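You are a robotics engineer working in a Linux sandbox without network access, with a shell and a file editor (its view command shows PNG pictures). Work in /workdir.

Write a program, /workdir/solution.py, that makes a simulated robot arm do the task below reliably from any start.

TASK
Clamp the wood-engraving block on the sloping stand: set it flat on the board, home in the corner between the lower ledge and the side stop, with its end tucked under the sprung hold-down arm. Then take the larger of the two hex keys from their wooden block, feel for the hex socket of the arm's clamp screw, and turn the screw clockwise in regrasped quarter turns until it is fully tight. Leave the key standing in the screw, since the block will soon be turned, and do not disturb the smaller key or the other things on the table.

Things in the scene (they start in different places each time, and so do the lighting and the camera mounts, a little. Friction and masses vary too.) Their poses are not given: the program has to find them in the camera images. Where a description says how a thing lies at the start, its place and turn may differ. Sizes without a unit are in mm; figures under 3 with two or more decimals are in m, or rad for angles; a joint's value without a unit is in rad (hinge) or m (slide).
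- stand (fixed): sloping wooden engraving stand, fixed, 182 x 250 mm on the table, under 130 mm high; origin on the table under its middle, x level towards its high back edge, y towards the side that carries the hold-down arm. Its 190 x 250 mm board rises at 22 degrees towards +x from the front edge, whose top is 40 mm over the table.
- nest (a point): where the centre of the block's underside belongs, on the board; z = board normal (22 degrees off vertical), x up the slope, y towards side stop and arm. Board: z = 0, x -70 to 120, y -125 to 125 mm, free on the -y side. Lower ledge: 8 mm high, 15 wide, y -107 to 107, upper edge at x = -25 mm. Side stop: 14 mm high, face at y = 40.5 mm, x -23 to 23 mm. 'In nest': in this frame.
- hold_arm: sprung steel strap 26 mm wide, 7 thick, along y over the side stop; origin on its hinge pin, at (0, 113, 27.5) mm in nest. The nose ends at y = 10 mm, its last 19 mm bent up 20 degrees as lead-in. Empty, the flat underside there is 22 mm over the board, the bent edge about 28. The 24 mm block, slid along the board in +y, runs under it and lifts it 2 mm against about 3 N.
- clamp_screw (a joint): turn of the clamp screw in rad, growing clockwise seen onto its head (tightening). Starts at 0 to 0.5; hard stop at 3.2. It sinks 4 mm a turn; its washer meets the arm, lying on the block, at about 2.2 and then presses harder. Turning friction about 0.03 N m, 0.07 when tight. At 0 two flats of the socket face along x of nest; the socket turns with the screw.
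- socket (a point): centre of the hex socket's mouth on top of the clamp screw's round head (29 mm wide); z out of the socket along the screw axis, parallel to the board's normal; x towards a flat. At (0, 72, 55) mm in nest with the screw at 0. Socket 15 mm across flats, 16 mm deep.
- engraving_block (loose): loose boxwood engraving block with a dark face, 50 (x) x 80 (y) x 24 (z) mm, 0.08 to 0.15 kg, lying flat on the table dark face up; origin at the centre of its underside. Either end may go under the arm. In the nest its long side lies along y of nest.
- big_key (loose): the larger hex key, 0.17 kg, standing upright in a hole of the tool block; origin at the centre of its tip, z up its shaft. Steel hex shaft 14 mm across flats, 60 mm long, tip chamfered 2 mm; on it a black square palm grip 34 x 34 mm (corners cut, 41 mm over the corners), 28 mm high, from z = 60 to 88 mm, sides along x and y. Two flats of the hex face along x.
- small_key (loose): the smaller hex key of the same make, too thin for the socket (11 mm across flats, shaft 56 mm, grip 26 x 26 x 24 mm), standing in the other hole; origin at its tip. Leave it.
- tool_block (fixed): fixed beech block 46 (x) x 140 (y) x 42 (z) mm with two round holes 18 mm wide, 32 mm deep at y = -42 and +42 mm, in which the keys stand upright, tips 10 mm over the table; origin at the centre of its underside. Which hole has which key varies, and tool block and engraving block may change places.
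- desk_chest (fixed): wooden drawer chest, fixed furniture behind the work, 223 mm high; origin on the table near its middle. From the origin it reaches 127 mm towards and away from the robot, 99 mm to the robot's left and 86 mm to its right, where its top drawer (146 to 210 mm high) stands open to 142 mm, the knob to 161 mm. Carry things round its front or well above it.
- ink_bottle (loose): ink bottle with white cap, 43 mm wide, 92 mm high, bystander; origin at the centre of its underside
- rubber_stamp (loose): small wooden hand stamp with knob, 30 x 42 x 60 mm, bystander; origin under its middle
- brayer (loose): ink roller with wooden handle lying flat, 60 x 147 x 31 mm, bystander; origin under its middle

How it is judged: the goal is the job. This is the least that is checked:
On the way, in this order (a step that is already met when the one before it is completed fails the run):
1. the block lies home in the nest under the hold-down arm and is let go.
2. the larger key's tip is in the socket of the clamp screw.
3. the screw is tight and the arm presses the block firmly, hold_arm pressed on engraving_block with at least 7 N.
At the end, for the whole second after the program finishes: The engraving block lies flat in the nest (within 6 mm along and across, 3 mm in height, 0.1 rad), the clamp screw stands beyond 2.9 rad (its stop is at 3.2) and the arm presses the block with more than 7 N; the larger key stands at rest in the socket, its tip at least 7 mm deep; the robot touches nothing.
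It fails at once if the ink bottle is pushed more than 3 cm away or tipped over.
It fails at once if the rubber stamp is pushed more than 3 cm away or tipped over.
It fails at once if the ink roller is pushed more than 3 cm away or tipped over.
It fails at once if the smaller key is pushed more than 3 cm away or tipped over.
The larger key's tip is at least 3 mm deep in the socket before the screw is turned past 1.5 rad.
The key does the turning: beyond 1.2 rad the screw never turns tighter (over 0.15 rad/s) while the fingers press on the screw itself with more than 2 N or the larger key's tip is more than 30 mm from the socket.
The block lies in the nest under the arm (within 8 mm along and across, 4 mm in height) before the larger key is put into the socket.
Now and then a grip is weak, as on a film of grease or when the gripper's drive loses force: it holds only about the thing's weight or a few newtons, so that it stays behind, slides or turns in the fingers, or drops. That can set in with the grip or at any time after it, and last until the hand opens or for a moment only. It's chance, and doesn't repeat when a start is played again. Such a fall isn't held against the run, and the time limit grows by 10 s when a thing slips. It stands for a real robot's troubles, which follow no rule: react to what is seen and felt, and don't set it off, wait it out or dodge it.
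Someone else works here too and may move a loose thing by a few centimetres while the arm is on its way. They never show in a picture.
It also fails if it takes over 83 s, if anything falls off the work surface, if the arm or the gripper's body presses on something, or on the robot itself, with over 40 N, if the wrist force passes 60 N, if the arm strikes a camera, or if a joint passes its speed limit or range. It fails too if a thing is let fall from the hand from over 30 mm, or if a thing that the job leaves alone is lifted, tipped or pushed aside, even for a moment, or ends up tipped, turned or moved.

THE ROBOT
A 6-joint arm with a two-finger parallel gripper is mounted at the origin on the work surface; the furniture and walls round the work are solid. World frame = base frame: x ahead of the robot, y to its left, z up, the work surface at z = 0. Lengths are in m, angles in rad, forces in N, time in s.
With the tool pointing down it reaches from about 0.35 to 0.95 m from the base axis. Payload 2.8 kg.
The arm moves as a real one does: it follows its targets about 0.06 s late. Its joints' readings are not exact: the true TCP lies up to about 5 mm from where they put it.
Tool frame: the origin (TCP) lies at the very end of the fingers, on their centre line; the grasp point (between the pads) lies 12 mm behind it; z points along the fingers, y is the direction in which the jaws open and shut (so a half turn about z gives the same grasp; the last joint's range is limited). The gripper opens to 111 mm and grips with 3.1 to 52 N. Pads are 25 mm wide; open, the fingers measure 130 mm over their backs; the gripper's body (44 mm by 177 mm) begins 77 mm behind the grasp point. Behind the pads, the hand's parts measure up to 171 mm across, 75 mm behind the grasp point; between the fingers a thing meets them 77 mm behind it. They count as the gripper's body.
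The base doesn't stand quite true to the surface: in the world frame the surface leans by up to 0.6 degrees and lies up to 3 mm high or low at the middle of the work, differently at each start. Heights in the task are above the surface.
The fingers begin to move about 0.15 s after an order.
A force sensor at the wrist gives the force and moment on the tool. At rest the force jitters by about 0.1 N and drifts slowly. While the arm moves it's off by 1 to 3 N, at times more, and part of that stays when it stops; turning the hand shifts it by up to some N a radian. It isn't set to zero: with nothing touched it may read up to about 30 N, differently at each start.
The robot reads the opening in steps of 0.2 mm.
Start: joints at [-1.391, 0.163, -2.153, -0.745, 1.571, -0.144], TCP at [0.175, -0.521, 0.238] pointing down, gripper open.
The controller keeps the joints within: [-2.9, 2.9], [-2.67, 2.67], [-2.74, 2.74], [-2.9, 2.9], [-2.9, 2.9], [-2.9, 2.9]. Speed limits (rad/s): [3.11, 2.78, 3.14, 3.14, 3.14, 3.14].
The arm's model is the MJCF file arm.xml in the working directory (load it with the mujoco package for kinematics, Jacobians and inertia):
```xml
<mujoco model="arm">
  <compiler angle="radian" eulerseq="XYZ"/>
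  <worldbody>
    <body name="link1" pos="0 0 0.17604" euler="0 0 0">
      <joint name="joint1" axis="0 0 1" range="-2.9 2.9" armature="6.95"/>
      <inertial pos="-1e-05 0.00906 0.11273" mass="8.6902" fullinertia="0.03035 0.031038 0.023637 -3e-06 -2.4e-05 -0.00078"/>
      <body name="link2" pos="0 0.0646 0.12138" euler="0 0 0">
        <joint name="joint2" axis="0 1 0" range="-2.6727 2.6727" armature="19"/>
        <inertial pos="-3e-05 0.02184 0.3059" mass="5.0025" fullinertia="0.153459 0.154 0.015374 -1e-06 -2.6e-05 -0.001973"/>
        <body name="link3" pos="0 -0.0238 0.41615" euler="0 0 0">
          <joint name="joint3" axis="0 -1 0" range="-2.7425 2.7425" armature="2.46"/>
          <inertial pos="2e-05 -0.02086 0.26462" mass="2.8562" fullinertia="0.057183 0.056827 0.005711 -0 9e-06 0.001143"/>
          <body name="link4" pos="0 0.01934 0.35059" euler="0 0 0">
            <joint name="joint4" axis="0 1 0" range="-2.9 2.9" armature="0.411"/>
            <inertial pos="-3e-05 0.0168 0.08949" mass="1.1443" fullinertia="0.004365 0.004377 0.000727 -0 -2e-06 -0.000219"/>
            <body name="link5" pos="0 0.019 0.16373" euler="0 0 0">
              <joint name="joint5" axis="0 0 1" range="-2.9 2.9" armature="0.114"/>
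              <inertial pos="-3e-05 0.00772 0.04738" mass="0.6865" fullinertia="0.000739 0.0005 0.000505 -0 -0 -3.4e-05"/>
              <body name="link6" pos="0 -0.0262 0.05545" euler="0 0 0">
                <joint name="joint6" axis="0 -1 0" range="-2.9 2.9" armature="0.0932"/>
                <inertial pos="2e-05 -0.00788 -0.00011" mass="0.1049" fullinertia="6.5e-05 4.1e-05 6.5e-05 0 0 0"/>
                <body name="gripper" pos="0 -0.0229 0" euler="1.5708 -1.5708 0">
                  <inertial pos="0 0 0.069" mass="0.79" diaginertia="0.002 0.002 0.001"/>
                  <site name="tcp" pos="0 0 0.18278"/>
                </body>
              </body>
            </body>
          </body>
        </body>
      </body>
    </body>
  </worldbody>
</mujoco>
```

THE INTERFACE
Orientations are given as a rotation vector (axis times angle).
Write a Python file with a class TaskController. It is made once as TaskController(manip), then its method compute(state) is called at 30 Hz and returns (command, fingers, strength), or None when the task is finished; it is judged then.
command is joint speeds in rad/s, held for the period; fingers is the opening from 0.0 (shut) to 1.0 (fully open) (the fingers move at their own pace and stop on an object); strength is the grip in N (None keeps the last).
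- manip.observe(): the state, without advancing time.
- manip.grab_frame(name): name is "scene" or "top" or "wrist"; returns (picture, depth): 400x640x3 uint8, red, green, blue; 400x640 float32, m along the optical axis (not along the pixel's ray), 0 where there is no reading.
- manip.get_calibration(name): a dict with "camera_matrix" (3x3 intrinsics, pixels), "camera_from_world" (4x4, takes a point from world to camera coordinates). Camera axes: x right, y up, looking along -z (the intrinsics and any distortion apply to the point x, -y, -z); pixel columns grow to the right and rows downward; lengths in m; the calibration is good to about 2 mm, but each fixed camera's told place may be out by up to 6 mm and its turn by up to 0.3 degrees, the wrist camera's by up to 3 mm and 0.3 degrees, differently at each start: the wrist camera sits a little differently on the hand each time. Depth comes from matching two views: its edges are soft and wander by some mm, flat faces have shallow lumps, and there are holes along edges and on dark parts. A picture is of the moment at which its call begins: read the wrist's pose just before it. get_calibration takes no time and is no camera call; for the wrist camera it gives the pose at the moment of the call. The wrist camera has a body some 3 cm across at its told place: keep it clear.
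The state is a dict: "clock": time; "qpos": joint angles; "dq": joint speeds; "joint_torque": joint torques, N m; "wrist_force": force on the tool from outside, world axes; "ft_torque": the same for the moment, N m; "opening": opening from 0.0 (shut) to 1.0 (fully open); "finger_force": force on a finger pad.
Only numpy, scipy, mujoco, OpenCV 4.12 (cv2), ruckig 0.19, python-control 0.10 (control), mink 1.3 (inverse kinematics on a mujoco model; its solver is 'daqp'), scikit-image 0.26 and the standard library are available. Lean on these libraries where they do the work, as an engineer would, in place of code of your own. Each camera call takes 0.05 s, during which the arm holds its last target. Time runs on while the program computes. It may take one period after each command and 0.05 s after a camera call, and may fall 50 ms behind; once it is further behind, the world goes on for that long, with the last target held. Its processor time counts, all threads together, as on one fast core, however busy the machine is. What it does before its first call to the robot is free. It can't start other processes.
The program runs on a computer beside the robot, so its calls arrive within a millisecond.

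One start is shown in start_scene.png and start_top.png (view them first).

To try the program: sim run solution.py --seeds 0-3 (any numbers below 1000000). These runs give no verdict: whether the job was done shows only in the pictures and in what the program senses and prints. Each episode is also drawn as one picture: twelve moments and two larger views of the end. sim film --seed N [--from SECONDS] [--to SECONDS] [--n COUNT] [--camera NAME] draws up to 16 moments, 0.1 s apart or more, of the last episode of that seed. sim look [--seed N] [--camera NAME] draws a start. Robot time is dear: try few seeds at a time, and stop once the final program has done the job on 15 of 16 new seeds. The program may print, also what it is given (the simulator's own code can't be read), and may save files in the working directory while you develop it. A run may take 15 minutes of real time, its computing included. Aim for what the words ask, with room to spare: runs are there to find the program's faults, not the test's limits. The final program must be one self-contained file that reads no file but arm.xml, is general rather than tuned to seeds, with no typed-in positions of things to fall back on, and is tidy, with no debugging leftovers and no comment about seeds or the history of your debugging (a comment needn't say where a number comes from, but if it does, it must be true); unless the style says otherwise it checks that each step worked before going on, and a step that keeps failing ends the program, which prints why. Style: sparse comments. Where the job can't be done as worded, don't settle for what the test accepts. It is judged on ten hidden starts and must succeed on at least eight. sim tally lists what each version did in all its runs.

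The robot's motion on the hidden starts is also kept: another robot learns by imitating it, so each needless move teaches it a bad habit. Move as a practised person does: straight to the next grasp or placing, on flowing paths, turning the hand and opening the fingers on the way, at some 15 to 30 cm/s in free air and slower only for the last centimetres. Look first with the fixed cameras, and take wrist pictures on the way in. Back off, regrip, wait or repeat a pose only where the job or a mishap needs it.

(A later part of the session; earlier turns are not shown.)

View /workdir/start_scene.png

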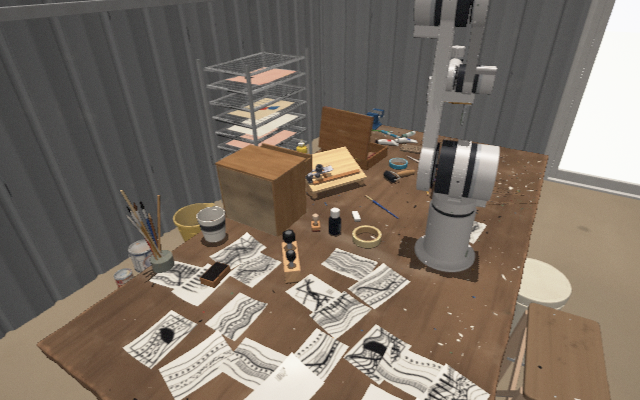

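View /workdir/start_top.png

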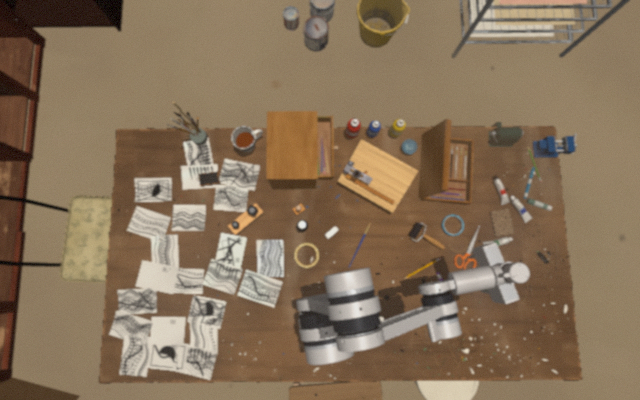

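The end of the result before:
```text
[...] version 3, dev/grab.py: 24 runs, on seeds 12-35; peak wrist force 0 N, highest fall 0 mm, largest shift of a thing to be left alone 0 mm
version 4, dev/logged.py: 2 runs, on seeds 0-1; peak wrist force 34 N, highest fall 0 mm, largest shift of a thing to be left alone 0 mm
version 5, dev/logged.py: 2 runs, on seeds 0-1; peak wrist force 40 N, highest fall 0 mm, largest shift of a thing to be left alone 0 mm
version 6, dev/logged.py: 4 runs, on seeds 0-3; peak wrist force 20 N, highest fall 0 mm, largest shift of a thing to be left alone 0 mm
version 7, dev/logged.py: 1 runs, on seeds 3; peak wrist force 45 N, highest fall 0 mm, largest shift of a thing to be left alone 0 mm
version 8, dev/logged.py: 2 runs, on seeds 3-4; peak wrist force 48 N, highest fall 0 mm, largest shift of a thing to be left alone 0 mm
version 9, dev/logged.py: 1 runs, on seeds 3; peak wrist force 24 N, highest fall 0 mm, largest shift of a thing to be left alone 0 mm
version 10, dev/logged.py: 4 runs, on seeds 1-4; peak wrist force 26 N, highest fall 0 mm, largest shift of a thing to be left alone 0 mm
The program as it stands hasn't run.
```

```bash
cd /workdir && sed -n 1099,1400p solution.py; wc -l solution.py; cat dev/last.txt
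```

```text
        planning = () if self.room else self.plan_lean()
        grasp = yield from self.take(self.key_grasp, self.see_key, KEY_GAP, KEY_WIDTH, KEY_GRIP, planning)
        self.adopt(hand_frame(grasp), Frame(self.key.p, work_frame(grasp).R))
        self.flats = QUARTER * round(wrap(self.tool_block.yaw - grasp[5]) / QUARTER)

    def place_key(self):
        m = self.motion
        grounded = not self.held
        if grounded:
            if self.key_lying:
                yield from self.face_lying_key()
            yield from self.take_key()
            m.then(shifted(m.goal, (WORLD if self.key_lying else self.key).R[:, 2] * 0.125), 0.22)
        else:
            m.then(shifted(m.goal, work_frame(m.goal).R[:, 2] * 0.03), 0.15)
        mouth = self.nest.moved(0, SOCKET_Y, SOCKET_Z - SCREW_PITCH * self.screw)
        entry = self.plan_entry(m.goal[5] - mouth.yaw)

        def over(z, skew=0.0):
            return pose(mouth.moved(z=z), self.lean) + [0, 0, 0, 0, 0, entry - skew, 0]

        self.travel(over(0.06), LOAD_HEIGHT - 0.01)
        m.then(over(0.02), 0.12)
        m.then(over(0.001), 0.04)
        if grounded:
            yield from self.lift_off()
        yield from self.follow(0.95)
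        view = self.look()
        mouth = Frame(see_socket(view, mouth, 0.006).p, mouth.R)
        guess = self.held_frame(view.hand)
        key = fit_key(view, guess, 0.0155)
        self.adopt(view.hand, key)
        flats = see_flats(view, key)
        if abs(wrap(flats - self.flats, np.pi)) > 0.1:
            self.flats = flats
            entry = self.plan_entry(entry)
        m.amend(over(0.001, np.arcsin(guess.R[:, 1] @ key.R[:, 0])))
        yield from self.follow(0.2)
        self.sensor.tare()
        yield from self.feel_for_socket(mouth)
        view = self.look()
        self.key = fit_key(view, self.held_frame(view.hand), 0.0155)
        self.adopt(view.hand, self.key)
        x, y, z = mouth.into(self.key.p)
        if z > -0.009 or np.hypot(x, y) > 0.004:
            raise Mishap("the key is not in the socket")
        self.floor = mouth.out([x, y, -SOCKET_DEPTH])
        self.key_turn = self.screw + 0.25 + wrap(mouth.yaw - self.key.yaw - self.flats - self.screw - 0.25, SIXTH)

    def feel_for_socket(self, mouth):
        """Press in lightly, giving way sideways. While the tip is held up, twist it, and circle if it is on top."""
        m = self.motion
        held_up = 0.0
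        for _ in range(round(5 / DT)):
            f, depth = self.sensor.force @ mouth.R, -mouth.into(self.hand.out(m.point))[2]
            if depth > SOCKET_DEPTH - 0.002 or held_up > 1.8:
                break
            v = np.r_[0.0007 * (f[:2] - np.clip(f[:2], -1.0, 1.0)), np.clip(0.001 * (f[2] - 6.0), -0.01, 0.003)]
            if f[2] < 1.5 and (depth > 0.003 or not held_up):
                v[2] = -np.clip(6.0 * (SOCKET_DEPTH - 0.001 - depth), 0.008, 0.025 if depth > 0.003 else 0.012)
            blocked = depth < 0.004 and (f[2] > 4.0 or held_up > 0 and f[2] > 1.5)
            held_up += DT * blocked
            if blocked and depth < 0.0007:
                v[:2] += 0.006 * held_up * np.array([np.cos(7 * held_up), np.sin(7 * held_up)])
            m.drift[:3], m.drift[5] = mouth.R @ v, -0.4 * blocked
            yield from self.tick()
        m.halt()

    def recover_key(self):
        if self.held:
            return
        yield from self.release(max(KEY_GAP, self.gap))
        if np.linalg.norm(self.hand.p[:2] - self.key.out([0, 0, KEY_SHAFT])[:2]) < 0.06:
            try:
                return self.see_key(self.look())
            except Mishap:
                pass
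        yield from self.find_key()

    def find_key(self):
        view, place = yield from self.search(Survey.lying_key)
        self.key_lying = True
        self.key = Frame(place.out([0, 0, 0.0172]), place.R @ rot(y=KEY_LYING - QUARTER)).moved(z=-KEY_SHAFT)
        if view.hand.p[2] + 0.3 > view.camera.p[2]:
            self.see_key(view)

    def face_lying_key(self):
        """Choose the lean for picking up a lying key; if it points the wrong way for that, lay it round first."""
        upright = QUARTER - KEY_LYING
        for _ in range(2):
            here = () if on_board(self.nest, self.key.p) else self.obstacles(self.key.p, 0.3)
            for self.lying_lean in (0.45, 0.6):
                if self.clearance(self.key_grasp(), KEY_GAP, here) > 0.005:
                    return
            self.lying_lean = upright
            if self.clearance(self.key_grasp(), KEY_GAP, here) < 0:
                self.lying_lean -= 0.3
            there = self.obstacles(self.spare_place.p, 0.3)
            places = [self.spare_place.moved(z=0.0177 + self.table_height, turn=turn) for turn in np.radians(np.arange(0, 360, 20))]
            places = [Frame(p.p, p.R @ rot(y=KEY_LYING - QUARTER)) for p in places]
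            yield from self.take(self.key_grasp, self.see_key, KEY_GAP, KEY_WIDTH, KEY_GRIP)
            yaw = self.motion.goal[5]
            place = max(places, key=lambda p: min(self.clearance(pose(p, 0.45), KEY_GAP, there), 0.03)
                        - 0.002 * abs(pose(p)[5] - yaw))
            yield from self.lay_down(pose(place, self.lying_lean), KEY_GAP)
            self.key = place.moved(z=-KEY_SHAFT - 0.003)
            self.see_key(self.look())
        raise Stop("there is no room to pick up the key")

    # the screw

    def axial_torque(self):
        w = self.sensor.wrench(1)
        return (w[3:] + np.cross(self.hand.out(FORCE_SENSOR) - self.floor, w[:3])) @ self.nest.R[:, 2]

    def tighten(self):
        """Turn in regrasped quarter turns until the key bears on the screw's stop. Returns whether it did."""
        m = self.motion
        slips = 0
        for _ in range(3 + TRIES):
            peak = yield from self.turn_key(1.0 + 0.2 * slips)
            yield from self.release(REGRASP_GAP)
            view = self.look()
            guess = self.held_frame(view.hand)
            self.key = fit_key(view, guess, 0.022)
            if self.nest.into(self.key.p)[2] > SOCKET_Z - 0.011:
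                raise Stop("the key has left the socket")
            lag = wrap(self.key.yaw - guess.yaw)
            self.key_turn -= lag
            if peak is not None:
                self.screw = peak - WIND_UP
                slips += 1
                if self.screw > SCREW_STOP - 0.1 or slips == 3:
                    return self.screw > SCREW_STOP - 0.1
                self.key_turn -= SIXTH

            turn = m.goal[5] + lag - self.nest.yaw
            turn += QUARTER * np.floor((self.arc_start + 0.3 - turn) / QUARTER)
            self.lean = self.key_lean
            m.steer_by(DOWN @ rot(y=-self.lean) @ [0, 0, -KEY_SHAFT])
            m.amend(np.r_[pose(self.key)[:5], m.goal[5], self.lean])
            m.amend(np.r_[m.goal[:5], self.nest.yaw + turn, self.lean])
            yield from self.follow(0.25)
            self.sensor.tare()
            yield from self.grip(KEY_WIDTH, KEY_GRIP)
            self.floor = self.key.out([0, 0, SOCKET_DEPTH / 2]) - self.nest.R[:, 2] * SOCKET_DEPTH / 2
        return False

    def turn_key(self, effort):
        """One stroke. If it is the last, returns the key's turn at which the torque peaked."""
        m = self.motion
        n = self.nest.R[:, 2]
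        start, before = m.goal[5], self.key_turn
        left, span = SCREW_STOP + WIND_UP - before, start - self.nest.yaw - self.arc_start + ARC
        last = left < span + 0.15
        brisk = COCK_FROM - before
        if not last:
            brisk = min(brisk, span, max((left + PLAY) / 2, QUARTER))
        brisk = max(brisk, 0.0)

        def tilt(angle, aside):
            x = self.in_socket(self.floor + self.nest.R @ [0.00015 * aside, 0, 0.0002 + 0.005 * abs(angle)], 0, angle, self.lean)
            m.amend(np.r_[x[:5], m.goal[5], self.lean])

        m.then(m.goal - [0, 0, 0, 0, 0, brisk, 0], 0.24)
        if last:
            m.then(m.goal - [0, 0, 0, 0, 0, left - brisk, 0], 0.085)
        tilt(REST_TILT, 0.0)
        aside, cocked, record = 0.0, False, []
        while m.remaining > 0.1:
            if last and not cocked and before + start - m.now[5] > COCK_FROM - 0.3:
                tilt(self.cock_side * COCK_TILT * effort, self.cock_side * COCK_FORCE * effort)
                cocked = True
            aside = min(aside + cocked * DT / 0.6, 1.0)
            f = self.sensor.force @ self.nest.R + [aside * self.cock_side * COCK_FORCE * effort, 0, -1.0 - 2.0 * aside]
            m.drift[:3] = self.nest.R @ np.r_[0.0006 * (f[:2] - np.clip(f[:2], -1.5, 1.5)), 0.0002 * f[2]]
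            yield from self.tick()
            if aside == 1.0:
                record.append((before + start - m.now[5], self.axial_torque()))
            if self.weak or np.linalg.norm(f) > 35.0 or abs(self.axial_torque()) > 1.0:
                print(f"{self.state['clock']:.1f} s: " + ("the grip is weak" if self.weak else "the hand met something")
                      + "; regrasping")
                m.halt()
                last = False
                break
        m.drift[:] = 0
        peak = None
        if last:
            turns, torques = np.transpose(record)
            torques = uniform_filter1d(torques, 7, mode="nearest")
            peak = turns[torques > torques.max() - 0.03][-1] if torques.max() > 0.1 else turns[0]
            m.amend(m.goal + [0, 0, 0, 0, 0, WIND_UP * (peak > SCREW_STOP + WIND_UP - 0.1), 0])
        if cocked:
            tilt(REST_TILT, 0.0)
            yield from self.follow(0.2, limit=45.0)
        self.key_turn = before + start - m.goal[5]
        return peak

    def withdraw(self):
        m = self.motion
        m.amend(np.r_[pose(self.key)[:5], m.goal[5:]])
        m.then(shifted(m.goal, self.key.R[:, 2] * 0.07), 0.2)
        yield from self.follow()
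        view = self.look()
        key = fit_key(view, self.key, 0.022)
        if self.nest.into(key.p)[2] > SOCKET_Z - 0.011:
            raise Stop("the key has left the socket")
1305 solution.py
seed 1: ran (33.21 s, 0.16 s of it while the program computed)
  peaks (forces smoothed over 0.04 s; joint_speed as a share of its limit): {'wrist_N': 19.85, 'joint_speed': 0.51}
  printed:
    ID 11864
    entry -0.39 arc -0.39 side -1 lean 0.25 room 2.3 screw 0.39 flats 0.00 nest [ 0.5582 -0.1548  0.0671] -0.12
    t 23.9 START 0.406 to 2.078 peak None
    t 29.3 START 1.924 to 3.200 peak 3.434086973755324
    rest 3.06 [0.0022 0.0724 0.0387]
    FINAL [0.0022 0.0723 0.0536] 3.01
    Done: the block is home, the screw is tight and the key stands in it.
seed 2: ran (31.82 s, 0.14 s of it while the program computed)
  peaks (forces smoothed over 0.04 s; joint_speed as a share of its limit): {'wrist_N': 23.89, 'joint_speed': 0.61}; upsets: ['engraving_block was moved 19 mm at 4.0 s']
  printed:
    ID 3113
    entry 1.67 arc 1.67 side 1 lean 0.25 room 15.0 screw 0.42 flats 0.00 nest [ 0.4682 -0.1814  0.0663] -0.5
    t 22.6 START 0.416 to 2.083 peak None
    t 28.1 START 1.958 to 3.200 peak 3.498396007433173
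    rest 3.15 [0.002  0.0731 0.0381]
    FINAL [0.0018 0.073  0.0533] 3.18
    Done: the block is home, the screw is tight and the key stands in it.
seed 3: ran (32.59 s, 0.14 s of it while the program computed)
  peaks (forces smoothed over 0.04 s; joint_speed as a share of its limit): {'wrist_N': 26.08, 'joint_speed': 0.67}; upsets: ['engraving_block was moved 25 mm at 3.5 s']
  printed:
    ID 37738
    entry 1.64 arc 1.64 side 1 lean 0.25 room 15.0 screw 0.46 flats 0.00 nest [ 0.4854 -0.2239  0.065 ] -0.29
    t 23.3 START 0.438 to 2.094 peak None
    t 28.8 START 1.923 to 3.200 peak 3.498830394536747
    rest 3.13 [0.0019 0.073  0.0383]
    FINAL [0.0016 0.073  0.0532] 3.24
    Done: the block is home, the screw is tight and the key stands in it.
seed 4: ran (35.23 s, 0.16 s of it while the program computed)
  peaks (forces smoothed over 0.04 s; joint_speed as a share of its limit): {'wrist_N': 18.9, 'joint_speed': 0.66}
  printed:
    ID 94073
    entry -1.36 arc -0.58 side 1 lean 0.25 room 3.3 screw 0.31 flats 0.00 nest [ 0.5082 -0.1566  0.0707] -0.51
    t 22.6 START 0.311 to 1.336 peak None
    t 26.4 START 1.159 to 2.730 peak None
    t 31.6 START 2.518 to 3.200 peak 3.4953290278389266
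    rest 3.15 [0.002  0.0727 0.0385]
    FINAL [0.0019 0.0727 0.0536] 3.17
    Done: the block is home, the screw is tight and the key stands in it.
seed 1 drawn, picture: /workdir/pics/film_56_1.png
seed 2 drawn, picture: /workdir/pics/film_56_2.png
seed 3 drawn, picture: /workdir/pics/film_56_3.png
seed 4 drawn, picture: /workdir/pics/film_56_4.png
4 run
```

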